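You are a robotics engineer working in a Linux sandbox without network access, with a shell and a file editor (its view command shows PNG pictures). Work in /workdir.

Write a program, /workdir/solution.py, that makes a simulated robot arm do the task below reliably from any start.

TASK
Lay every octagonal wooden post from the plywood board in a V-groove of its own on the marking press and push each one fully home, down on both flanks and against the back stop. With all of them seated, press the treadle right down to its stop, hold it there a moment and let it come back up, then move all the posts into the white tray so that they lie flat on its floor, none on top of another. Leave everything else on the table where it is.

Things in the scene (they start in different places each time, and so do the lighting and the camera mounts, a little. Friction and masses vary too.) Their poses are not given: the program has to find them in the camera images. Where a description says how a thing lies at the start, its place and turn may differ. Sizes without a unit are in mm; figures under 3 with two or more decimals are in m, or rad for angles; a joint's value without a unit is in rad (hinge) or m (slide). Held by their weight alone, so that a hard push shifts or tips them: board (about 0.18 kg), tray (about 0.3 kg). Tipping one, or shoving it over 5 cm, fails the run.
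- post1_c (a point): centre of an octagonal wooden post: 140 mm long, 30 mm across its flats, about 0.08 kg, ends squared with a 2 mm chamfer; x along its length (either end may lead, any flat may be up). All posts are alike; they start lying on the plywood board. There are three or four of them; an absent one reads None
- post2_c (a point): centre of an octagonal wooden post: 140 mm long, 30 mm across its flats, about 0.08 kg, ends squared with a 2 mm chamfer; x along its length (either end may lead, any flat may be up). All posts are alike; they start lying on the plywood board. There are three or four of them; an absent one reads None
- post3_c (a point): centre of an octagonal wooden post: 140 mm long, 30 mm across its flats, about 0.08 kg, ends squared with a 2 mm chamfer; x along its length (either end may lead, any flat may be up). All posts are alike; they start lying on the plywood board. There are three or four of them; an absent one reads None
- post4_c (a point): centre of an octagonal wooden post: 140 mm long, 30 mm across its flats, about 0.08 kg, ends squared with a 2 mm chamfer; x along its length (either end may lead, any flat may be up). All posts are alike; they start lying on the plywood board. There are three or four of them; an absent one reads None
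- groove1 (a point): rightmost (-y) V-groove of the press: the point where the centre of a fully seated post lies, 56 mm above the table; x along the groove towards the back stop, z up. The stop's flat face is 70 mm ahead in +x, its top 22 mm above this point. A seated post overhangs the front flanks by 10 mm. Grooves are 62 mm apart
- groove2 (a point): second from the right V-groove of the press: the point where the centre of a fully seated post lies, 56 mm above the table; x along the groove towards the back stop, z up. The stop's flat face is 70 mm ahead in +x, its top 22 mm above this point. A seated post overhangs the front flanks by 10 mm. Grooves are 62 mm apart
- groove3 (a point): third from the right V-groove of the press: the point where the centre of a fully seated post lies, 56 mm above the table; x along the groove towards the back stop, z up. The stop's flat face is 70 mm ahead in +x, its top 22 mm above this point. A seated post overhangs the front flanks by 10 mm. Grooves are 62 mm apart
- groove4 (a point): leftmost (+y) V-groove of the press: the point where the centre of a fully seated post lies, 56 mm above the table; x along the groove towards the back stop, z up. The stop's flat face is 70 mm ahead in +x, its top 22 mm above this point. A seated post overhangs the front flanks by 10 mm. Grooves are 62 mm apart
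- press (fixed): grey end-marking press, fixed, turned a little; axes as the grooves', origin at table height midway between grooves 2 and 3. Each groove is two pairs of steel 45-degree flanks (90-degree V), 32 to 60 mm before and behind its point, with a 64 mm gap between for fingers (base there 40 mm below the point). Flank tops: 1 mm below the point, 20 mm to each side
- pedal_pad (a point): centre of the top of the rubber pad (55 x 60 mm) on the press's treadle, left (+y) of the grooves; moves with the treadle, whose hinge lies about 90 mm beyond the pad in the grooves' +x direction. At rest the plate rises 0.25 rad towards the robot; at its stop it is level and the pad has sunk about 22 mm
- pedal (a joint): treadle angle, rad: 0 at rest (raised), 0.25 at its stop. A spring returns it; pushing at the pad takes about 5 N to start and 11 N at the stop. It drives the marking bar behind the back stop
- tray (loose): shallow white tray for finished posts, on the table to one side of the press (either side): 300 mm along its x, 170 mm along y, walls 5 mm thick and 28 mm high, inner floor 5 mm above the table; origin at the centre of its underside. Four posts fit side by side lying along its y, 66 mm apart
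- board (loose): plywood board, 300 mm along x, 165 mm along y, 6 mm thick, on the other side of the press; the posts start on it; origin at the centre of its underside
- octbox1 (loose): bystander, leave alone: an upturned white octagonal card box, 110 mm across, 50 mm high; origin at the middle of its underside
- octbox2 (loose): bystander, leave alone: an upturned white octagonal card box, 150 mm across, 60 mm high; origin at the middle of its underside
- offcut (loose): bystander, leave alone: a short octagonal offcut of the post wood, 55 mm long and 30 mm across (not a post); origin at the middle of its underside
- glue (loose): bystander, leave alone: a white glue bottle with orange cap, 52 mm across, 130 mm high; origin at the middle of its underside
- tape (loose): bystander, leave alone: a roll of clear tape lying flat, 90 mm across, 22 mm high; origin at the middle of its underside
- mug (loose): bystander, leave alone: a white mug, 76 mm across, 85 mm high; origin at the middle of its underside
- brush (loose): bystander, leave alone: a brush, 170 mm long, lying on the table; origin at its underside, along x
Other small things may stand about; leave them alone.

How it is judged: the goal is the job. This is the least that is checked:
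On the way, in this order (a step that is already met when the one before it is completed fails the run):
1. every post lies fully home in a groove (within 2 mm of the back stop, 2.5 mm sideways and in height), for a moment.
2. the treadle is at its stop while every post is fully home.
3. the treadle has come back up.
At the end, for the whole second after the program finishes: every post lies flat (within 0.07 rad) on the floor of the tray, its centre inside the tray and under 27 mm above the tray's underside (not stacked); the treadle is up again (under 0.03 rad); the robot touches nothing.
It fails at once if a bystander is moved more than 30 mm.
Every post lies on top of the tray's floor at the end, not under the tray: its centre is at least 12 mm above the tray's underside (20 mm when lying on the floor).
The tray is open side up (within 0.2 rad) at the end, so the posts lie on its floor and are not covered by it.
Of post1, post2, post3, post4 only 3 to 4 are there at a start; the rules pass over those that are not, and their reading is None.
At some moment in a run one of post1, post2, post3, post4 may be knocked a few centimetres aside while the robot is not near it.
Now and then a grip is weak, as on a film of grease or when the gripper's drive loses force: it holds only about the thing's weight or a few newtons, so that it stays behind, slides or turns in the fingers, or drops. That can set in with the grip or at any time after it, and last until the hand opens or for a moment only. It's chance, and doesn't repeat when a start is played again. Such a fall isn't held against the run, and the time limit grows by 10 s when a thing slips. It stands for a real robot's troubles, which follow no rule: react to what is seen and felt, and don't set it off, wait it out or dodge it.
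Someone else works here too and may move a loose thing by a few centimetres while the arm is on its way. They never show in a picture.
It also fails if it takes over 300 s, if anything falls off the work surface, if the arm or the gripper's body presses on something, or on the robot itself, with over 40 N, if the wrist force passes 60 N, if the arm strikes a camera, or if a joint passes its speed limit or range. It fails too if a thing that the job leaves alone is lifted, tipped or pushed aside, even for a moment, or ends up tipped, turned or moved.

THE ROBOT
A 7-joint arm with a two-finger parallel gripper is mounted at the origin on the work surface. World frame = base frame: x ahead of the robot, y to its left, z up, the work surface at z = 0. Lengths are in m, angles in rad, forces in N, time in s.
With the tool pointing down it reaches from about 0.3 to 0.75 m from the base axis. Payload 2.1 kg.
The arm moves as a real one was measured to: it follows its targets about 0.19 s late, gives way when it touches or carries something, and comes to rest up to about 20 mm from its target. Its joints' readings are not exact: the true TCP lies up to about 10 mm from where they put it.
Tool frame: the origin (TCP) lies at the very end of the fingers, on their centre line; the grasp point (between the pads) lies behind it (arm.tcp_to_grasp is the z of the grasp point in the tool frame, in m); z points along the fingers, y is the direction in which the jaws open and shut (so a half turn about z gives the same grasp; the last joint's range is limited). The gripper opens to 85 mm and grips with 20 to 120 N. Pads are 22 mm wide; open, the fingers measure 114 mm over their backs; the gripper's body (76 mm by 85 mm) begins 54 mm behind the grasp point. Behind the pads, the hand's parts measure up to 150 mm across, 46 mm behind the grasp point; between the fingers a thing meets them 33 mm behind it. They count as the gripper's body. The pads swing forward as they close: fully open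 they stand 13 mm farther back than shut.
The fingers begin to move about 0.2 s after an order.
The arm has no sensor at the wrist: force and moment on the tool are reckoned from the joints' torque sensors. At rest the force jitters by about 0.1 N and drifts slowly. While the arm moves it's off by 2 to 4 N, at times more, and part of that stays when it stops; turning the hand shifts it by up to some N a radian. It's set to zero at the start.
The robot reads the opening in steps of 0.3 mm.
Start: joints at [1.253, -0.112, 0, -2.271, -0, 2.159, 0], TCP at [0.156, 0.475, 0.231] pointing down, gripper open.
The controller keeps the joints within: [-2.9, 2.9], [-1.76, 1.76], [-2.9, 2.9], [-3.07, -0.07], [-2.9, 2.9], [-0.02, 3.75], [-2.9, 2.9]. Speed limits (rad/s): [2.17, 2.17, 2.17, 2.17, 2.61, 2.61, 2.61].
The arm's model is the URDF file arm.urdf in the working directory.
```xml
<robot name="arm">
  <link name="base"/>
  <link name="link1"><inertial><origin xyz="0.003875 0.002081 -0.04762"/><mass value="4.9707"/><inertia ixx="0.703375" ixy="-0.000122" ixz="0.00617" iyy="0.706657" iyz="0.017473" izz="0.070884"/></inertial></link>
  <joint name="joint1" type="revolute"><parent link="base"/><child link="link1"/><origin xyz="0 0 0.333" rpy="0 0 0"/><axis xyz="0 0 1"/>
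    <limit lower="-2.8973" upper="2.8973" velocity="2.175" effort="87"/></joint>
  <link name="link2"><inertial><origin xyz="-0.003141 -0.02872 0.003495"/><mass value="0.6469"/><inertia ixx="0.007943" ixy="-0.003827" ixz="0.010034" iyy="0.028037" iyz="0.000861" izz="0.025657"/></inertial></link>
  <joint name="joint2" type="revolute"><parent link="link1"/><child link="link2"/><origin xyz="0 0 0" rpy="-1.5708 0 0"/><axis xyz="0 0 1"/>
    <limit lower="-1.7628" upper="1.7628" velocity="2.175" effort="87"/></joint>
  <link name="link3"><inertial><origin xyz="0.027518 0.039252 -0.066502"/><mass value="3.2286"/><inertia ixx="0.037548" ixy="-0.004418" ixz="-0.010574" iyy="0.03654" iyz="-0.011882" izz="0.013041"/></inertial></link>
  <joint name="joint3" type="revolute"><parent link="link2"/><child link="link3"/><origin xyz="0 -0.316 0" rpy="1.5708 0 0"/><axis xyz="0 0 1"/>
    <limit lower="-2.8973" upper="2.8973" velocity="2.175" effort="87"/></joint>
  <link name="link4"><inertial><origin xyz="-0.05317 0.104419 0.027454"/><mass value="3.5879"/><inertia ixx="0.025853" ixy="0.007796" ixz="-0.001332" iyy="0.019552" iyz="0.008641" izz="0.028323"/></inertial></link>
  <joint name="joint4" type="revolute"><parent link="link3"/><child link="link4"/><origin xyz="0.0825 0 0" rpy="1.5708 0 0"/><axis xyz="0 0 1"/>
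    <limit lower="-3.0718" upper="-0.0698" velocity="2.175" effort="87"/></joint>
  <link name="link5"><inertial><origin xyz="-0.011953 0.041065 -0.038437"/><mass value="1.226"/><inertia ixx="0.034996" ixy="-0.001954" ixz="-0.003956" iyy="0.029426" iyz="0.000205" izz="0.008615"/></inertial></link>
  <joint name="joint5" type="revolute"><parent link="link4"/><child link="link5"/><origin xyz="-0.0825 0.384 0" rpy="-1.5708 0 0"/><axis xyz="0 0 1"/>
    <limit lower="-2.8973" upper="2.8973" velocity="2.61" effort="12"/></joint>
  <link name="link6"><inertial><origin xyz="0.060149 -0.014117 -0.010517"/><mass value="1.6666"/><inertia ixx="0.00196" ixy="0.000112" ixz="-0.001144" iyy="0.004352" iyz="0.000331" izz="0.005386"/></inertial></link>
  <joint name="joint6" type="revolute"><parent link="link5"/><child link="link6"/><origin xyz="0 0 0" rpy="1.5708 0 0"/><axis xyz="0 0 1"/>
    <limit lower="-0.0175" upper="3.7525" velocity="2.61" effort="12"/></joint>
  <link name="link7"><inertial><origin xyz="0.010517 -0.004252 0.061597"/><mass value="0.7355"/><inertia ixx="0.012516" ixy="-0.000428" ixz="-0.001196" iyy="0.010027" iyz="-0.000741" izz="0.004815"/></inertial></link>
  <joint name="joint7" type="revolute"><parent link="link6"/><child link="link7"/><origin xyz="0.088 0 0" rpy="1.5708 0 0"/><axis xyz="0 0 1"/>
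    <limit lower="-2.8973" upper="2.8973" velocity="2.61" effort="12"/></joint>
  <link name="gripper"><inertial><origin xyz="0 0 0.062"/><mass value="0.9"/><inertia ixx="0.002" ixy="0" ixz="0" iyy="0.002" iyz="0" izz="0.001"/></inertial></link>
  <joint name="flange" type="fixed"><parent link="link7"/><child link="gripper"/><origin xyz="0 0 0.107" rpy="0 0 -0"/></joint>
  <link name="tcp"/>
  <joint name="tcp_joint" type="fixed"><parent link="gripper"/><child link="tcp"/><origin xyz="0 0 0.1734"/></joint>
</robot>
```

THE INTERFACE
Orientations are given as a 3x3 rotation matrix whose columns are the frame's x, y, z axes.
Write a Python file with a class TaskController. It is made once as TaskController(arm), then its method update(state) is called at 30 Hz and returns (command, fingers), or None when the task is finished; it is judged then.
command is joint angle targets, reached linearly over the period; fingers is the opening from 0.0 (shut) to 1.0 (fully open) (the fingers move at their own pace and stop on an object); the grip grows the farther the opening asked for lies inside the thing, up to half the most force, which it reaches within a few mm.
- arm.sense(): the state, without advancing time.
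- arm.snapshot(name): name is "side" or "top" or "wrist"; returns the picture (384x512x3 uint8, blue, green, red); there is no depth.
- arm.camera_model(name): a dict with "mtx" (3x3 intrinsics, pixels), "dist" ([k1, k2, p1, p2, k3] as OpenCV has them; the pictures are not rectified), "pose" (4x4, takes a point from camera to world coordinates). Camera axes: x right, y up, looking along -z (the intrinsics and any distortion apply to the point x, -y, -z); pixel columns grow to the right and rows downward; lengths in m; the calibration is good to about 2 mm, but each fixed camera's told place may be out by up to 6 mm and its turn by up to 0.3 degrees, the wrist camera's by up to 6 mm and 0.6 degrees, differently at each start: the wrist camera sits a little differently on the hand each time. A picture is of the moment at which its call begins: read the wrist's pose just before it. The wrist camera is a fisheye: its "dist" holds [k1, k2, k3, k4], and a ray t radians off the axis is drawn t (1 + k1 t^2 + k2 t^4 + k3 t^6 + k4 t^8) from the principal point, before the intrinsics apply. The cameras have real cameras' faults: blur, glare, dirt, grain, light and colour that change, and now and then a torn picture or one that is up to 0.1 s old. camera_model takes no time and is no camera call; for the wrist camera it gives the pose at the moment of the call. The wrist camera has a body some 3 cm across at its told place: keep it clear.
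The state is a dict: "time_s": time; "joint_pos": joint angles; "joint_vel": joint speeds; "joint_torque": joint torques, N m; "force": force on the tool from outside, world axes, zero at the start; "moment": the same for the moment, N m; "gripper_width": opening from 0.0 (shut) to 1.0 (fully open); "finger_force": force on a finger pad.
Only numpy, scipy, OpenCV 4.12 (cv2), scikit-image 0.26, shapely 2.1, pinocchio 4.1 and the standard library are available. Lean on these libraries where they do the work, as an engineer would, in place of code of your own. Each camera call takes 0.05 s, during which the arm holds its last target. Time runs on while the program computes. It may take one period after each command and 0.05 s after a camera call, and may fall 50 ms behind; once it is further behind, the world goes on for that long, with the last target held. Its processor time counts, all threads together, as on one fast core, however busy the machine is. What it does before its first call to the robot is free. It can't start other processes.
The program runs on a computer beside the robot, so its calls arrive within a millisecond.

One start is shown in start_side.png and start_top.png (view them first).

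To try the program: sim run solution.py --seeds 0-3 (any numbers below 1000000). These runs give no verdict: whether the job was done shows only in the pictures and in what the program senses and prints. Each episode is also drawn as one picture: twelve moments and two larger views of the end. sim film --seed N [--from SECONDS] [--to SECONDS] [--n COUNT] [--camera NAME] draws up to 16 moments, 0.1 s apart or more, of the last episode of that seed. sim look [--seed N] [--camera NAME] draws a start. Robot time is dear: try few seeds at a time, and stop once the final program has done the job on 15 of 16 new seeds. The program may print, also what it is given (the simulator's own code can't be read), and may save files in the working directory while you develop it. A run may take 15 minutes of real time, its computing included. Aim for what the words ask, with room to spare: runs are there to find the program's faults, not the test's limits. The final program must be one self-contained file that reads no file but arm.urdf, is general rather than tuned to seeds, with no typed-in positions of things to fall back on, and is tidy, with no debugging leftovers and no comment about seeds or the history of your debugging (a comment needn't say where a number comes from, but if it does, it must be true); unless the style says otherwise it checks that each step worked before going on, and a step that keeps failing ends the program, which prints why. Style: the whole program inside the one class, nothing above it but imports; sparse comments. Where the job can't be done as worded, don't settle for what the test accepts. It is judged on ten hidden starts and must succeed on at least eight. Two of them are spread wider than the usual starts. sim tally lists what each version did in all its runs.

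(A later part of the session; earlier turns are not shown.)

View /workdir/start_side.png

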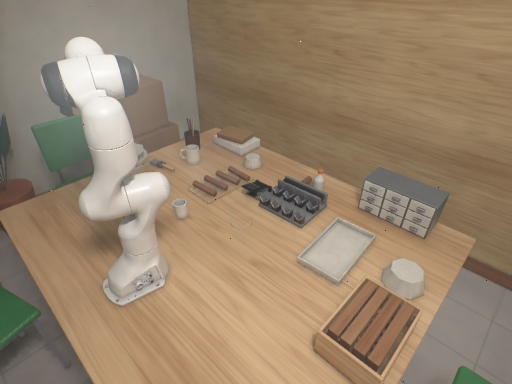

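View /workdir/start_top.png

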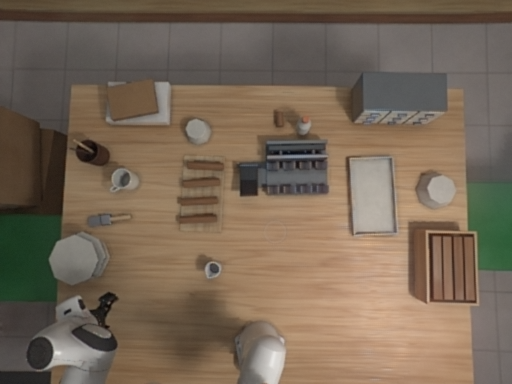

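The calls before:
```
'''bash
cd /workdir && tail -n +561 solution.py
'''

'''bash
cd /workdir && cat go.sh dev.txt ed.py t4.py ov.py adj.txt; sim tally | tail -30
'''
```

```text
    def ease(self, seconds):
        n = int(np.ceil(seconds / self.DT))
        u = np.arange(1, n + 1) / n
        return u ** 3 * (10 - 15 * u + 6 * u * u)

    def move(self, goal, speed=.3, touch=None):
        """Go straight to goal. With touch, stop at that force against the motion and return whether it was met."""
        start, rest = self.ref, self.force()
        path = [self.ik(start, self.q)]
        for u in (.25, .5, .75, 1):
            path.append(self.ik(start + (goal - start) * u, path[-1]))
        if (np.any(path < self.model.lowerPositionLimit + .1) or np.any(path > self.model.upperPositionLimit - .1)
                or np.abs(self.twist(self.frame([*goal, np.pi]), self.fk(path[-1]))).max() > .001):
            raise self.Setback("a place is out of reach")
        way = goal[:3] - start[:3]
        length = np.linalg.norm(way)
        turn = 4 * np.abs(np.diff(path, axis=0)).max()
        seconds = max(length / speed, 2.6 * length ** .5, 1.4 * turn, 1.2 * turn ** .5, .2)
        for u in np.r_[self.ease(seconds), [1] * (6 if touch else 0)]:
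            self.ref = start + (goal - start) * u
            yield from self.tick()
            felt = self.force() - rest
            if touch and -felt @ way > touch * length:
                self.ref = np.r_[self.here()[:3], self.ref[3:]]
                return True
            if min(np.linalg.norm(felt), np.linalg.norm(self.force())) > 22:
                raise self.Setback("the hand ran into something")
        return False

    def lean(self, goal, push, seconds):
        start, was = self.ref, self.push
        for u in self.ease(seconds):
            self.ref, self.push = start + (goal - start) * u, was + (np.array(push) - was) * u
            yield from self.tick()

    def relax(self):
        self.push, self.held_axes = np.zeros(3), np.ones(6)
        if np.linalg.norm(self.here()[:3] - self.ref[:3]) > .005 and np.abs(self.state["joint_vel"]).max() < .1:
            self.ref = np.r_[self.here()[:3], self.ref[3:]]

    def rise(self, height=0):
        height = max(height, self.CARRY + self.press[2])
        if self.ref[2] < height - .002:
            yield from self.move(np.r_[self.ref[:2], height, self.ref[3:]])

    def travel(self, goal):
        if np.linalg.norm(goal[:2] - self.ref[:2]) > .012 or abs(goal[3] - self.ref[3]) > .15:
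            yield from self.rise()
            yield from self.move(np.r_[goal[:2], max(goal[2], self.CARRY + self.press[2]), goal[3:]], .22 if self.holding else .3)
        if np.abs(goal - self.ref).max() > 1e-4 and (yield from self.move(goal, .08, touch=9)):
            raise self.Setback("the hand met something below it")

    def jaws(self, opening):
        self.opening = opening
        widths = deque(maxlen=5)
        for _ in range(60):
            widths.append(self.width())
            gripping = opening == 0 and self.state["finger_force"] > 0.3
            if abs(widths[-1] - opening) < .0015 or (gripping and len(widths) == 5 and np.ptp(widths) < .0005):
                return
            yield from self.tick()

    # ---- Looking ----

    def press_viewpoint(self):
        return self.on_press(.06, .02, .15)[:5]

    def inspect_press(self):
        return (yield from self.scan(self.press_viewpoint()))

    def look_over(self, place, expected=0):
        if np.linalg.norm(place[:2] - self.press[:2]) < .11:
            return (yield from self.inspect_press())
        yaw = np.clip(place[1] - self.press[1], -.15, .15) / .15 * np.pi / 2
        spot = np.array(place[:2]) + .05 * np.array([np.cos(yaw), np.sin(yaw)])
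        spot *= np.clip(np.linalg.norm(spot), .35, .76) / np.linalg.norm(spot)
        return (yield from self.scan(np.r_[spot, .17, yaw, 0], expected))

    def scan(self, viewpoint, expected=0):
        """Find afresh the posts below a high viewpoint; doubtful ones count only while some are missing.
        Returns how many were seen clearly."""
        yield from self.rise()
        self.opening = self.OPEN
        yield from self.travel(viewpoint)
        yield from self.jaws(self.OPEN)
        view = yield from self.look()
        centre = .7 * view.pose[:2, 3] + .3 * view.hand[:2, 3]
        fits = self.find_posts(view, centre)

        def outdated(post):
            in_view = (np.linalg.norm(post[:2] - centre) < .17
                       and self.visible(view, self.place(post, self.POST_CORNERS)).all())
            return in_view or any(self.same(post, p, .025) for _, p in fits)
        self.posts = [p for p in self.posts if not outdated(p)]
        for quality, post in fits:
            if quality > .8 or (len(self.posts) < max(expected, self.count) and self.failures(post, .05) < 3):
                self.posts.append(post)
        self.clutter = self.find_clutter(view, centre)
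        return sum(quality > .8 for quality, _ in fits)

    def look(self):
        """Take a picture and bring the grip, the press and the tray up to date."""
        yield from self.wait(.3)
        view = self.picture("wrist")
        if self.holding:
            self.check_grip(view)
            post = self.pose_of(view.hand @ self.frame((0, 0, 0, 0, 0, np.pi)) @ self.frame(self.grip))
            self.hide(view, self.place(post, self.POST_CORNERS * 1.06))
        if np.linalg.norm(view.hand[:2, 3] - self.press[:2]) < .12:
            self.find_press(view)
        self.tray_seen = (np.abs(self.within(self.tray, self.ref)[:2]) < (.19, .11)).all() and self.find_tray(view)
        return view

    def picture(self, name):
        """The median of three pictures, which drops a torn or stale one."""
        camera, state = self.arm.camera_model(name), self.arm.sense()
        a, b, c = (self.arm.snapshot(name) for _ in range(3))
        view = SimpleNamespace(name=name, image=np.maximum(np.minimum(a, b), np.minimum(np.maximum(a, b), c)),
                               mtx=camera["mtx"], dist=camera["dist"], pose=camera["pose"],
                               hand=self.fk(state["joint_pos"]), width=state["gripper_width"] * self.OPEN)
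        return self.prepare(view)

    def prepare(self, view):
        blue, green, red = cv2.split(np.log(cv2.GaussianBlur(view.image.astype("f4"), (0, 0), .6) + 30))
        view.tones = cv2.merge([(blue + green + red) / 3, 2 * (red - blue), red - 1.55 * green + .55 * blue])
        view.hidden = np.zeros(red.shape, "u1")
        if view.name == "wrist":
            view.pose = view.hand @ self.mount
            for part in self.gripper_parts(view.width):
                self.hide(view, np.array(part) @ view.hand[:3, :3].T + view.hand[:3, 3])
        return view

    def hide(self, view, points):
        cv2.fillConvexPoly(view.hidden, cv2.convexHull(np.int32(self.project(view, points).round())), 1)

    def visible(self, view, points):
        u, v = np.int32(self.project(view, points) + .5).T
        return (u > 8) & (u < 504) & (v > 8) & (v < 376) & (view.hidden[v.clip(0, 383), u.clip(0, 511)] == 0)

    @staticmethod
    def project(view, points):
        rays = (points.reshape(-1, 3) - view.pose[:3, 3]) @ view.pose[:3, :3] * (1, -1, -1)
        rays[:, 2] = np.maximum(rays[:, 2], 1e-3)
        if view.name == "wrist":
            pixels = cv2.fisheye.distortPoints((rays[:, :2] / rays[:, 2:])[None], view.mtx, view.dist)
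        else:
            pixels = cv2.projectPoints(rays, np.zeros(3), np.zeros(3), view.mtx, view.dist)[0]
        return pixels.reshape(*points.shape[:-1], 2)

    def plan_view(self, view, layer, centre, half, step, z=.03):
        """A layer of the picture laid out on a level grid at height z, NaN where it is hidden."""
        corner = np.array(centre[:2]) - half
        x, y = np.meshgrid(*(c + np.arange(0, 2 * h, step) for c, h in zip(corner, half)))
        pixels = self.project(view, np.dstack([x, y, np.full_like(x, z)])).astype("f4")
        layer = np.where(view.hidden, np.float32("nan"), layer)
        return cv2.remap(layer, pixels, None, cv2.INTER_LINEAR, borderValue=np.nan), corner

    def match(self, plan, step, outline, yaws, rim):
        """For each yaw and place, the mean inside the outline less the mean in a rim around it."""
        r = int((np.linalg.norm(outline, axis=1).max() + rim) / step) + 2
        scores = []
        for yaw in yaws:
            inside = np.zeros((2 * r + 1, 2 * r + 1), "u1")
            corners = outline @ self.frame((0, 0, 0, yaw))[:2, :2].T / step + r
            cv2.fillPoly(inside, [np.int32(corners * 16)], 1, shift=4)
            ring = (cv2.distanceTransform(1 - inside, cv2.DIST_L2, 3) <= rim / step) & (inside == 0)
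            kernel = np.float32(inside / inside.sum() - ring / ring.sum())
            scores.append(cv2.filter2D(plan, -1, kernel, borderType=cv2.BORDER_CONSTANT))
        return np.array(scores)

    @staticmethod
    def best(scores, corner, step, yaws):
        k, row, column = np.unravel_index(scores.argmax(), scores.shape)
        return np.r_[corner + step * np.array([column, row]), 0, yaws[k], 0, 0], scores.max()

    def locate_from_above(self):
        view, step = self.picture("top"), .005
        warmth, corner = self.plan_view(view, view.tones[..., 1], (.52, 0), (.4, .7), step)
        coolest, wood = np.nanpercentile(warmth, (6, 60))
        grey = np.nan_to_num(np.clip((wood - warmth) / (wood - coolest), 0, 1)).astype("f4")
        yaws = np.arange(-.7, .71, .05)
        self.press, press_score = self.best(self.match(grey, step, self.PRESS_OUTLINE, yaws, .02), corner, step, yaws)
        outline = self.PRESS_OUTLINE @ self.frame(self.press)[:2, :2].T + self.press[:2]
        cv2.fillPoly(grey, [np.int32((outline - corner) / step)], 0)
        yaws = np.arange(-1.56, 1.57, .06)
        self.tray, tray_score = self.best(self.match(grey, step, self.TRAY_OUTLINE, yaws, .02), corner, step, yaws)
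        if min(press_score, tray_score) < .25:
            raise self.Stop("the top camera does not show the press and the tray")
        side = -np.sign(self.tray[1] - self.press[1])
        centre = (self.press[0] - .04, self.press[1] + side * .32)
        bars = [pose for pose, _ in self.red_bars(view, centre, (.27, .19))][:3]
        if not bars:
            raise self.Stop("the top camera shows no posts")
        spots = np.array(bars)[:, :2]
        self.board = np.r_[(spots.min(0) + spots.max(0)) / 2, 0, 0, 0, 0]

    def red_bars(self, view, centre, half):
        """Places where something post-shaped is redder than what is round it, best first."""
        step, yaws = .003, np.arange(0, np.pi, np.pi / 24)
        red, corner = self.plan_view(view, view.tones[..., 2], centre, half, step)
        red = np.nan_to_num(np.clip(red - np.nanpercentile(red, 60), 0, .2))
        scores = self.match(red, step, self.POST_OUTLINE, yaws, .01)
        offsets = corner + step * np.indices(red.shape)[::-1].transpose(1, 2, 0)
        for _ in range(7):
            pose, score = self.best(scores, corner, step, yaws)
            if score < .015:
                return
            yield pose, score
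            along, across = np.abs((offsets - pose[:2]) @ self.frame(pose)[:2, :2]).transpose(2, 0, 1)
            for k, yaw in enumerate(yaws):
                sine = abs(np.sin(yaw - pose[3]))
                if sine < .6:
                    scores[k][(along < .115) & (across < .02 + .04 * sine)] = 0

    def same(self, a, b, distance):
        x, y, _, yaw, *_ = self.within(a, b)
        return abs(x) < .09 and abs(y) < distance and abs(yaw) < .4

    def find_posts(self, view, centre):
        """(quality, pose) of the posts in sight, best first."""
        def below(pose):
            return np.linalg.norm(pose[:2] - view.pose[:2, 3]) < .75 * view.pose[2, 3]
        found = []
        for groove in self.GROOVES:
            if below(self.on_press(0, groove, 0)):
                quality, post = max((self.fit_seated(view, x, groove, .012) for x in (-.005, -.025, -.045)), key=lambda f: f[0])
                if quality > .7 and self.groove_of(post) is not None and self.post_coloured(view, post, 1):
                    found.append((quality + .15, post))
        for bar, _ in self.red_bars(view, centre, (.25, .25)):
            quality, post = 0, None
            for i, fit in enumerate(self.post_hypotheses(view, bar) if below(bar) else ()):
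                quality, post = max((quality, post), fit, key=lambda f: f[0])
                if quality > .82 or (i > 4 and quality < .3) or any(self.same(fit[1], p, .02) for _, p in found):
                    break
            if quality > .6 and not any(self.same(post, p, .02) for _, p in found) and self.post_coloured(view, post, quality):
                found.append((quality, post))
        return sorted(found, key=lambda f: -f[0])

    def find_clutter(self, view, centre):
        """Outlines of the white and grey things on the table other than the press and the tray."""
        step = .003
        warmth, corner = self.plan_view(view, view.tones[..., 1], centre, (.2, .2), step, self.press[2] + .005)
        grey = cv2.morphologyEx(np.uint8(warmth < .45 * self.table_tones(view)[1]), cv2.MORPH_OPEN, np.ones((5, 5)))
        known = self.shadow(self.press, Polygon(self.PRESS_OUTLINE)) | self.shadow(self.tray, Polygon(self.TRAY_OUTLINE))
        blobs = [Polygon(corner + step * c[:, 0]).buffer(.002) for c in cv2.findContours(grey, cv2.RETR_EXTERNAL, cv2.CHAIN_APPROX_SIMPLE)[0]]
        blobs = [(blob - known.buffer(.02)).buffer(-.012).buffer(.012) for blob in blobs]
        return [blob for blob in blobs if not blob.is_empty]

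    @staticmethod
    def table_tones(view):
        tones = view.tones[20:220:3, 90:420:3].reshape(-1, 3)
        return np.median(tones[tones[:, 1] > np.percentile(tones[:, 1], 35)], 0)

    def post_coloured(self, view, post, quality):
        """Whether it is redder than the table all along, as the offcut is not. A clear outline where a post belongs needs less."""
        table = self.table_tones(view)
        axis = self.place(post, np.outer(np.linspace(-.062, .062, 25), (1, 0, 0)))
        u, v = np.int32(self.project(view, axis[self.visible(view, axis)]) + .5).T
        if len(u) < 12:
            return False
        light, warmth, red = (cv2.blur(view.tones, (5, 5))[v, u] - table).T
        low, middle, high = np.percentile(red, (20, 50, 80))
        if np.percentile(warmth, 35) < -.4 * table[1]:
            return False
        if quality > .8 and (self.holding or self.in_tray(post) or self.groove_of(post) is not None):
            return True
        return middle > .03 and low > .3 * high and (quality > .85 or np.percentile(light, 65) < -.06)

    def post_hypotheses(self, view, bar):
        """Fits for a red bar as a post that lies on the bench, lies higher, or leans, the likeliest first."""
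        def at(z, pitch=0):
            eye = view.pose[:3, 3]
            return np.r_[eye + (np.r_[bar[:2], .03] - eye) * (z + self.press[2] - eye[2]) / (.03 - eye[2]), bar[3], pitch, 0]
        x, y, *_ = self.within(self.press, at(self.SEAT))
        over_press, search = abs(x - .02) < .13 and abs(y - .05) < .2, (.012, .012, 0, .1)
        for z in (.021, .016):
            quality, post = self.fit_post(view, at(z), (.02, .02, .002, .2, .005, .001), search)
            if not over_press or self.body(post).distance(self.shadow(self.press, Polygon(self.PRESS_OUTLINE))) > 0:
                yield min(quality + .1 * (quality > .74), 1) * self.on_bench(post), post
        for pitch in (0, -.25, .25):
            for z in (.07, .085, .055, .033) if over_press else (.03, .05):
                quality, post = self.fit_leaning(view, at(z, pitch), search)
                yield (quality - .08) * (post[2] > self.press[2] + .005), post

    def fit_leaning(self, view, guess, search):
        spread = (.02, .02, .01, .2, .2, .001)
        return self.fit_post(view, self.fit_post(view, guess, spread, search)[1], spread, (.002, .002))

    def fit_seated(self, view, x, groove, reach):
        T = self.frame(self.press)
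        eye = SimpleNamespace(**{**vars(view), "pose": np.linalg.inv(T) @ view.pose})
        quality, post = self.fit_post(eye, (x, groove, self.SEAT), (.02, .001, .0005, .01, .004, .001), (reach,), 1, True)
        return quality, self.pose_of(T @ self.frame(post))

    def track(self, view, post):
        """A known post's pose from close by, where only its near end may show; None if it has moved."""
        groove, search = self.groove_of(post), (.008, .008, 0, .04)
        if groove is not None:
            fits = [self.fit_seated(view, self.within(self.press, post)[0], groove, .008)]
        else:
            fits = [self.fit_post(view, post, (.01, .01, .001, .1, .01, .001), search, 1)]
            if fits[0][0] < .7 or not self.on_bench(post):
                quality, leaning = self.fit_leaning(view, post, search)
                fits = [(fits[0][0] - .1, fits[0][1]), (quality - .08, leaning)]
        quality, post = max(fits, key=lambda f: f[0])
        return post if quality > .6 else None

    def refresh(self, view, posts):
        """Follow the given posts to where they now lie. Returns those that are nowhere to be seen."""
        lost = []
        for post in posts:
            others, now = self.others(post), self.track(view, post)
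            for across, turn in product((.014, -.014, .028, -.028, .042, -.042, 0), (0, -.2, .2)):
                if now is None and self.groove_of(post) is None:
                    guess = self.pose_of(self.frame(post) @ self.frame((0, across, 0, turn)))
                    quality, fit = self.fit_post(view, guess, (.02, .02, .001, .2, .01, .001), (.014, .014, 0, .11), 1)
                    if quality > .75 and not any(self.same(fit, p, .02) for p in others):
                        now = fit
            if now is None:
                lost.append(post)
            else:
                self.posts = others + [now]
        return lost

    def fit_post(self, view, guess, spread, search, ends_needed=2, seated=False):
        """Fit a post's outline. The quality is how well its sides and its worse end show."""
        def redder_inside(steps):
            red, size = np.maximum(steps[..., 2], 0), np.linalg.norm(steps, axis=2)
            return red / (red + .008) * size / (size + .05)

        def edges(pose):
            pairs = self.silhouette(view, pose)
            x = pairs[:, 0, 0]
            return pairs[(np.abs(x) < .028) | (x < -.063)] if seated else pairs  # the flanks and the stop mirror the post
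        pose, support, seen, points = self.fit(view, view.tones, redder_inside, edges, guess, spread, search)
        end, shows = np.abs(points[:, 0]) > .0699, support > .22
        ends = [shows[part & seen].mean() for part in (end & (points[:, 0] > 0), end & (points[:, 0] < 0))
                if (part & seen).sum() > .4 * part.sum()]
        sides = [shows[part].mean() for part in (~end & seen & (points[:, 1] > 0), ~end & seen & (points[:, 1] < 0))
                 if part.sum() > 4]
        if len(ends) < ends_needed or len(sides) < 2:
            return 0, pose
        return .45 * min(ends) + .33 * max(sides) + .22 * min(sides), pose

    def check_grip(self, view):
        """Measure how the post lies in the fingers."""
        eye = SimpleNamespace(**{**vars(view), "pose": self.frame((0, 0, 0, 0, 0, np.pi)) @ self.mount})
        fits = [self.fit_post(eye, self.grip, (.01, .002, .001, .015, .01, .001), (.012,), 1)]
        if fits[0][0] < .75:
            for x in (0, -.028, .028):
                for pitch in (0, -.2, .2, -.4, .4, -.65, .65):
                    quality, grip = self.fit_post(eye, (x, 0, self.GRIP_DEPTH - .004, 0, pitch),
                                                  (.02, .002, .003, .015, .06, .001), (.016,), 1)
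                    fits.append((quality - .1 - .15 * abs(pitch), grip))
        quality, grip = max(fits, key=lambda f: f[0])
        if quality < .5 or abs(grip[4]) > .5 or not self.post_coloured(eye, grip, 1):
            raise self.Setback("the post has turned in the fingers")
        self.grip = grip

    def find_press(self, view, search=(.004, .004)):
        def any_edge(steps):
            size = np.linalg.norm(steps, axis=2)
            return size / (size + .12)
        view = SimpleNamespace(**{**vars(view), "hidden": view.hidden.copy()})
        for post in self.posts:
            self.hide(view, self.place(post, self.POST_CORNERS * 1.06))
        edges = np.concatenate([self.treadle_edges, self.press_edges])
        pose, support, seen, _ = self.fit(view, view.tones, any_edge, lambda _: edges, np.r_[self.press[:4], 0, 0],
                                       (.01, .01, .006, .03, .005, .005), search)
        n = len(self.treadle_edges)
        self.treadle_up = np.sum(support[:n] > .2) > .5 * seen[:n].sum()
        good = np.sum(support > .2) > max(40, .55 * seen.sum())
        if good:
            self.press = pose
        return good

    def find_tray(self, view):
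        """Fit the tray's rim, starting where it was and then ever farther off. Posts in it move with it."""
        corners = np.c_[self.TRAY_OUTLINE, [.028] * 4]
        rim = self.along(zip(corners, np.roll(corners, -1, 0)), .008)
        x, y = rim[:, 0, :2].T
        walls = (x > .1499, x < -.1499, y > .0849, y < -.0849)

        def greyer_inside(steps):
            size = np.maximum(.5 * steps[..., 0] - steps[..., 1], 0)
            return size / (size + .1)
        shifts = sorted(product((0, -.025, .025, -.05, .05), (0, -.025, .025, -.05, .05), (0,), (0, -.2, .2)),
                        key=lambda s: np.hypot(*s[:2]) + .2 * abs(s[3]))
        best, tray = 0, None
        for shift in shifts:
            pose, support, seen, _ = self.fit(view, view.tones, greyer_inside, lambda _: rim, self.tray[:4] + shift,
                                              (.02, .02, .005, .1, .004, .004), (.018, .018, .008, .11))
            shown = [np.sum(support[wall] > .45) / max(np.sum(wall & seen), 5) for wall in walls]
            quality = min(shown[0], shown[1], max(shown[2:]))
            if quality > best:
                best, tray = quality, pose
            if best > .75:
                break
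        if best < .45:
            return False
        motion = self.frame(tray) @ np.linalg.inv(self.frame(self.tray))
        self.posts = [self.pose_of(motion @ self.frame(p)) if self.in_tray(p) else p for p in self.posts]
        self.tray = tray
        return True

    def calibrate(self, image):
        """Shift the camera on the hand until the finger pads are where it sees them."""
        view = self.picture("wrist")
        view.image = image
        view = self.prepare(view)
        view.pose, view.hidden = self.mount, 0 * view.hidden
        lines, z = [], self.fingertip(view.width)
        for side in (-1, 1):
            face, back = side * view.width / 2, side * (view.width / 2 + .0072)
            outline = [(-.0105, back, z - .016), (-.0105, back, z), (-.0102, face, z), (.011, face, z),
                       (.011, face, z - (.028 if side > 0 else .012))][::-side]
            lines += zip(outline, outline[1:])
        pads = self.along(lines, .0015)
        shift, support, *_ = self.fit(view, view.tones[..., 0], lambda steps: np.tanh(np.maximum(-steps, 0) / .25),
                                     lambda _: pads, (0, 0, 0), (.01, .01, .01, .002, .001, .001), (.01, .01, .009))
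        if support.mean() < .25:
            raise self.Stop("the wrist camera cannot make out the fingers")
        self.mount = np.linalg.inv(self.frame(shift)) @ self.mount

    # ---- Edge models and their fitting ----

    @staticmethod
    def along(lines, spacing):
        """Points spread along lines, each paired with one just ahead of it."""
        pairs = []
        for a, b in np.array(list(lines), float):
            length = np.linalg.norm(b - a)
            n = max(1, round(length / spacing))
            points = a + np.outer((np.arange(n) + .5) / n, b - a)
            pairs.append(np.stack([points, points + (b - a) * 1e-4 / length], 1))
        return np.concatenate(pairs)

    def press_model(self):
        lines = [[(70, -115, 78), (70, 115, 78)], [(82, -115, 78), (82, 115, 78)], [(-62, -118, 16), (-62, 118, 16)]]
        for side in (-1, 1):
            lines += [[(70, side * 115, 78), (82, side * 115, 78)], [(-28, side * 118, 16), (20, side * 118, 16)]]
            for y in np.multiply(self.GROOVES, 1000):
                for ends in ((-60, -32), (32, 60)):
                    lines += [[(x, y + side * dy, z) for x in ends] for dy, z in ((20, 55), (24, 50.5))]
                    lines += [[(x, y + side * 20, 55), (x, y, 35)] for x in ends]
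                lines += [[(-60, y + side * dy, 75 - dy) for dy in facet] for facet in ((20, 22), (22, 24))]
        treadle = [(45, 150.3, 36.7), (-68, 150.3, 65.5), (-68, 220.5, 65.5), (45, 220.5, 36.7)]
        treadle = np.divide(treadle, 1000)
        return self.along(np.divide(lines, 1000), .008), self.along(zip(treadle, treadle[1:]), .008)

    def fingertip(self, width):
        return -.013 * (max(width, 0) / self.OPEN) ** 2.4

    def gripper_parts(self, width):
        """Convex pieces that cover the gripper, in the tool frame."""
        w, z = width / 2, self.fingertip(width)
        yield [(x, side * y, h) for side in (-1, 1) for x, y, h in ((-.0155, .025, -.072), (-.035, .05, -.1), (.1, .15, -.12))]
        pad = ((.0125, w - .0015, z + .001), (.0125, w + .009, z + .001), (.0125, w - .0015, z - .04), (.0125, w + .022, z - .034))
        links = ((.014, w + .001, z - .04), (.013, w + .036, z - .04), (.018, .075, -.1), (.02, .003, -.1))
        for side in (-1, 1):
            for part in (pad, links):
                yield [(k * x, side * y, h) for k in (-1, 1) for x, y, h in part]

    def silhouette(self, view, post):
        rays = (self.place(post, self.POST_CORNERS) - view.pose[:3, 3]) @ view.pose[:3, :3]
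        flat = rays[:, :2] / np.maximum(-rays[:, 2:], 1e-3)
        corners = self.POST_CORNERS[cv2.convexHull(np.float32(flat), returnPoints=False)[:, 0]]
        return self.along(zip(corners, np.roll(corners, -1, 0)), .004)

    def profiles(self, view, layer, pairs, reach):
        """How the layer steps from left to right across each edge point, every half pixel out to reach."""
        pixels = self.project(view, pairs)
        ahead = pixels[:, 1] - pixels[:, 0]
        ahead /= np.linalg.norm(ahead, axis=1, keepdims=True) + 1e-12
        right = np.c_[-ahead[:, 1], ahead[:, 0]]
        offsets = np.arange(-reach - .5, reach + .6, .5)
        grid = pixels[:, :1] + offsets[:, None] * right[:, None]
        values = sum(cv2.remap(layer, np.float32(grid + k * ahead[:, None]), None, cv2.INTER_LINEAR,
                               borderMode=cv2.BORDER_REPLICATE) for k in (-1.2, 0, 1.2)) / 3
        return pixels[:, 0], right, offsets[1:-1], values[:, :-2] - values[:, 2:]

    def fit(self, view, layer, strength, edges, guess, spread, search):
        """Pull a rigid edge model onto the picture: two grid searches, then robust least squares.
        Returns the pose and, for each edge point, its support, whether it is in sight, and its place on the model."""
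        guess = np.r_[guess, 0., 0., 0.][:6]
        pose, prior, search = guess.copy(), np.array(spread) ** -2., np.array(search)
        for blur in (None, None, 2.5, 1.5, 1, 1):
            pairs = edges(pose)
            points = pairs[:, 0]
            seen = self.visible(view, self.place(pose, points))
            support = np.zeros(len(seen))
            if seen.sum() < 8:
                return pose, support, seen, points
            pairs = pairs[seen]
            pixels, right, offsets, steps = self.profiles(view, layer, self.place(pose, pairs), 6 if blur else 26)
            edge, rows = strength(steps), np.arange(len(pairs))
            nudged = np.array([self.place(pose + d, pairs[:, 0]) for d in np.eye(6) * 1e-5])
            J = ((self.project(view, nudged) - pixels) * right).sum(2).T / 1e-5
            if not blur:
                J = J[:, :len(search)]
                counts = np.ceil(search * np.sqrt((J ** 2).mean(0)) / 1.3).astype(int)
                trials = np.stack(np.meshgrid(*map(np.linspace, -search, search, 2 * counts + 1)), -1).reshape(-1, len(search))
                index = np.int32(trials @ J.T * 2 + len(offsets) / 2).clip(0, len(offsets) - 1)
                pose[:len(search)] += trials[cv2.GaussianBlur(edge, (9, 1), 1.6)[rows, index].sum(1).argmax()]
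                search = search / 3
                continue
            k = (edge * np.exp(-.5 * (offsets / (1.5 * blur)) ** 2)).argmax(1).clip(2, len(offsets) - 3)
            near = k[:, None] + np.arange(-2, 3)
            peak = edge[rows[:, None], near] ** 2 + 1e-9
            miss, step = (peak * offsets[near]).sum(1) / peak.sum(1), np.zeros(6)
            for _ in range(4):
                weights = edge[rows, k] / (1 + ((miss - J @ step) / (.6 * blur)) ** 2)
                step = np.linalg.solve(J.T * weights @ J + np.diag(prior), J.T @ (weights * miss) + prior * (guess - pose))
            pose += step
        support[seen] = edge[rows, k] * (np.abs(miss - J @ step) < 1.3)
        return pose, support, seen, points
```

```text
#!/bin/bash
cat solution.py dev.txt $3 > dev.py; echo "TAG='$1'" >> dev.py; sim run dev.py --seeds $2

import pickle, glob, time
Base = TaskController
class TaskController(Base):
    def __init__(s, arm):
        np.set_printoptions(precision=1, suppress=True, linewidth=200)
        s.log=[]; s.shots=[]; s.ev=[]
        super().__init__(arm)
    def picture(s, n):
        v=super().picture(n)
        s.shots.append(dict({k:getattr(v,k) for k in 'name image mtx dist pose hand width'.split()}, t=s.state['time_s'], mount=s.mount, press=s.press, tray=s.tray, board=s.board, posts=list(s.posts), holding=s.holding, grip=getattr(s,'grip',None), kind='pic')); return v
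    def calibrate(s,im):
        m=s.mount; super().calibrate(im); s.shots[-1]['avg']=im; s.note('mount',(s.mount-m)[:3,3]*1000)
    def note(s,*a):
        s.ev.append('%5.1f '%s.state['time_s']+' '.join(str(x) for x in a))
    def say(s,t): s.note('SAY',t); super().say(t)
    def look(s):
        s.seen=[]
        try: v=yield from super().look()
        finally:
            s.shots[-1].update(kind='look',after=dict(press=s.press,tray=s.tray,seen=s.seen,grip=getattr(s,'grip',None)))
        s.note('look#%d'%(len(s.shots)-1),'at',s.ref*1000,'press',s.press*1000,'tray',s.tray[:4]*1000,s.tray_seen,'grip',s.grip[:5]*1000 if s.holding else '', 'known',len(s.posts))
        return v
    def tell(s,p):
        g=s.groove_of(p); s.seen.append(p)
        s.note('     ',*(('groove',(s.within(s.press,p)[:5]-[0,g,.056,0,0])*1000) if g is not None else ('tray',s.within(s.tray,p)[:5]*1000) if s.in_tray(p) else ('loose',p[:5]*1000)))
    def find_posts(s,*a):
        r=super().find_posts(*a); s.shots[-1]['scan']=a[1:]
        for q,p in r: s.tell(p); s.ev[-1]+=' q %.2f'%q
        return r
    def track(s,v,p):
        r=super().track(v,p); s.shots[-1]['track']=p
        if r is not None: s.tell(r)
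        return r
    def grasp(s,p):
        s.lastplan=super().grasp(p); return s.lastplan
    def rake(s,p):
        s.note('rake',p.centred*1000,p.room,p.free_side); yield from super().rake(p)
    def nudge(s,p):
        s.say('nudge %s'%(s.within(s.press,p)*1000)); yield from super().nudge(p)
    def update(s, st):
        try: r=super().update(st)
        except Exception:
            import traceback; print(traceback.format_exc()); r=None
        if r is None:
            k=len(glob.glob('d/%s_*.pk'%TAG)); print('saved %s_%d'%(TAG,k))
            for x in s.shots: x['image']=cv2.imencode('.png',x['image'])[1]
            pickle.dump((s.log,s.shots[:110]),open('d/%s_%d.pk'%(TAG,k),'wb')); open('d/%s_%d.txt'%(TAG,k),'w').write('\n'.join(s.ev)+'\n'); return None
        s.log.append((st,r[0].copy(),r[1],s.ref.copy(),s.q.copy(),s.trim.copy(),s.push.copy()))
        return r
def rep(s,a,b,new):
    i=s.index(a); j=s.index(b,i); return s[:i]+new+s[j:]
def sub(s,a,b):
    assert s.count(a)==1,(s.count(a),a); return s.replace(a,b)
from ov import *
np.set_printoptions(precision=0,suppress=True)
import glob
for n in sys.argv[1:]:
  for i,x in enumerate(load(n)[1][:60]):
    if x['kind']!='look': continue
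    v=restore(x); c.ref=c.pose_of(v.hand)[:5]; c.picture=lambda n:v; c.wait=lambda t:iter(())
    try: list(c.look())
    except c.Setback as e: print(n,i,e)
    if (np.abs(c.within(c.tray, c.ref)[:2]) < (.19, .11)).all() and not c.tray_seen: print(n,i,'TRAY UNSEEN')
    if 'scan' in x:
        F=c.find_posts(v,x['scan'][0])
        print(n,i,' '.join('%s%.2f/z%.0f'%('G' if c.groove_of(p) is not None else 'T' if c.in_tray(p) else 'L',q,(p[2]-c.press[2])*1000) for q,p in F))
from v import *
c=mk('solution')
def restore(x):
    c.mount=x['mount']; c.press=x['press']; c.tray=x['tray']; c.board=x['board']; c.posts=list(x['posts']); c.holding=x['holding']; c.grip=x['grip']
    return c.prepare(NS(**{k:x[k] for k in 'name image mtx dist pose hand width'.split()}))
def relook(x):
    v=restore(x); c.picture=lambda n:v; c.wait=lambda t:iter(()); c.seen=[]
    try:
        list(c.look())
        if 'track' in x: c.seen=[p for p in [c.track(v,x['track'])] if p is not None]
        elif 'scan' in x or v.hand[2,3]>.14: c.seen=[p for q,p in c.find_posts(v,.7*v.pose[:2,3]+.3*v.hand[:2,3])]
    except c.Setback as e: print(e)
    return v
def panel(x,i,redo=False,red=True,z=2,box=(60,450,50,310)):
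    if redo and x['kind']=='look': v=relook(x); A=dict(seen=c.seen,grip=c.grip,press=c.press,tray=c.tray)
    else: v=restore(x); A=x.get('after',dict(seen=[],grip=x['grip'],press=x['press'],tray=x['tray']))
    im=draw(c,v,np.zeros((1,3)),box,z); v2=NS(**vars(v)); v2.image=cv2.cvtColor((70+(v.tones[...,2]-np.median(v.tones[...,2]))*700).clip(0,255).astype('u1'),cv2.COLOR_GRAY2BGR); v2.image[v.hidden>0,0]=0; im2=draw(c,v2,np.zeros((1,3)),box,z)
    for p in A['seen']: draw(c,v,c.place(p,c.silhouette(v,p)[:,0]),box,z,im=im)
    if x['holding'] and A['grip'] is not None:
        p=c.pose_of(v.hand@c.frame((0,0,0,0,0,np.pi))@c.frame(A['grip'])); draw(c,v,c.place(p,c.silhouette(v,p)[:,0]),box,z,(255,255,0),im)
    k=np.c_[c.TRAY_OUTLINE,[.028]*4]; draw(c,v,c.place(A['tray'],c.along(zip(k,np.roll(k,-1,0)),.015)[:,0]),box,z,(255,0,0),im)
    cv2.putText(im,'%d  %.1f'%(i,x['t']),(5,20),0,.7,(255,0,0),2)
    return [im,im2] if red else [im]
if __name__=='__main__':
    sh=load(sys.argv[1])[1]; o=sys.argv[3] if len(sys.argv)>3 else ''
    sheet(sum([panel(sh[int(i)],int(i),'r' in o,'n' not in o,z=1.6) for i in sys.argv[2].split(',')],[]),3 if 'n' in o else 4)

Base3=TaskController
class TaskController(Base3):
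    def survey(s):
        yield from super().survey()
        P=sorted(s.posts,key=lambda p:p[0]); s.opening=0
        for a,b in ((P[0],P[1]),(P[-1],P[-2]))[:len(P)-2]:
            a=s.facing(a); d=np.sign(b[0]-a[0]); L=abs(b[0]-a[0])-29
            st=np.r_[a[0]-d*.035,a[1],a[2]-.008,a[3],0]
            yield from s.travel(st); yield from s.move(st+[d*(L/1000*0+abs(b[0]-a[0])-.03+.013),0,0,0,0],.04); yield from s.move(s.ref-[d*.01,0,0,0,0]); yield from s.rise()
        s.say('TEST pushed together')
version 1, probe.py: 1 runs, on seeds 0; peak wrist force 0 N, highest fall 0 mm, largest shift of a thing to be left alone 0 mm
version 2, probe.py: 4 runs, on seeds 0-3; peak wrist force 1 N, highest fall 0 mm, largest shift of a thing to be left alone 0 mm
version 3, probe.py: 2 runs, on seeds 4-5; peak wrist force 2 N, highest fall 0 mm, largest shift of a thing to be left alone 0 mm
version 4, dev.py: 1 runs, on seeds 0; peak wrist force 13 N, highest fall 3 mm, largest shift of a thing to be left alone 5 mm
version 5, dev.py: 2 runs, on seeds 0-1; peak wrist force 38 N, highest fall 0 mm, largest shift of a thing to be left alone 0 mm
version 6, dev.py: 3 runs, on seeds 0-2; peak wrist force 30 N, highest fall 0 mm, largest shift of a thing to be left alone 7 mm
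version 7, dev.py: 6 runs, on seeds 3-8; peak wrist force 29 N, highest fall 2 mm, largest shift of a thing to be left alone 8 mm
version 8, dev.py: 4 runs, on seeds 10-13; peak wrist force 30 N, highest fall 52 mm, largest shift of a thing to be left alone 31 mm
version 9, dev.py: 4 runs, on seeds 14-17; peak wrist force 30 N, highest fall 45 mm, largest shift of a thing to be left alone 4 mm
version 10, dev.py: 4 runs, on seeds 18-21; peak wrist force 30 N, highest fall 42 mm, largest shift of a thing to be left alone 4 mm
The program as it stands hasn't run.
```

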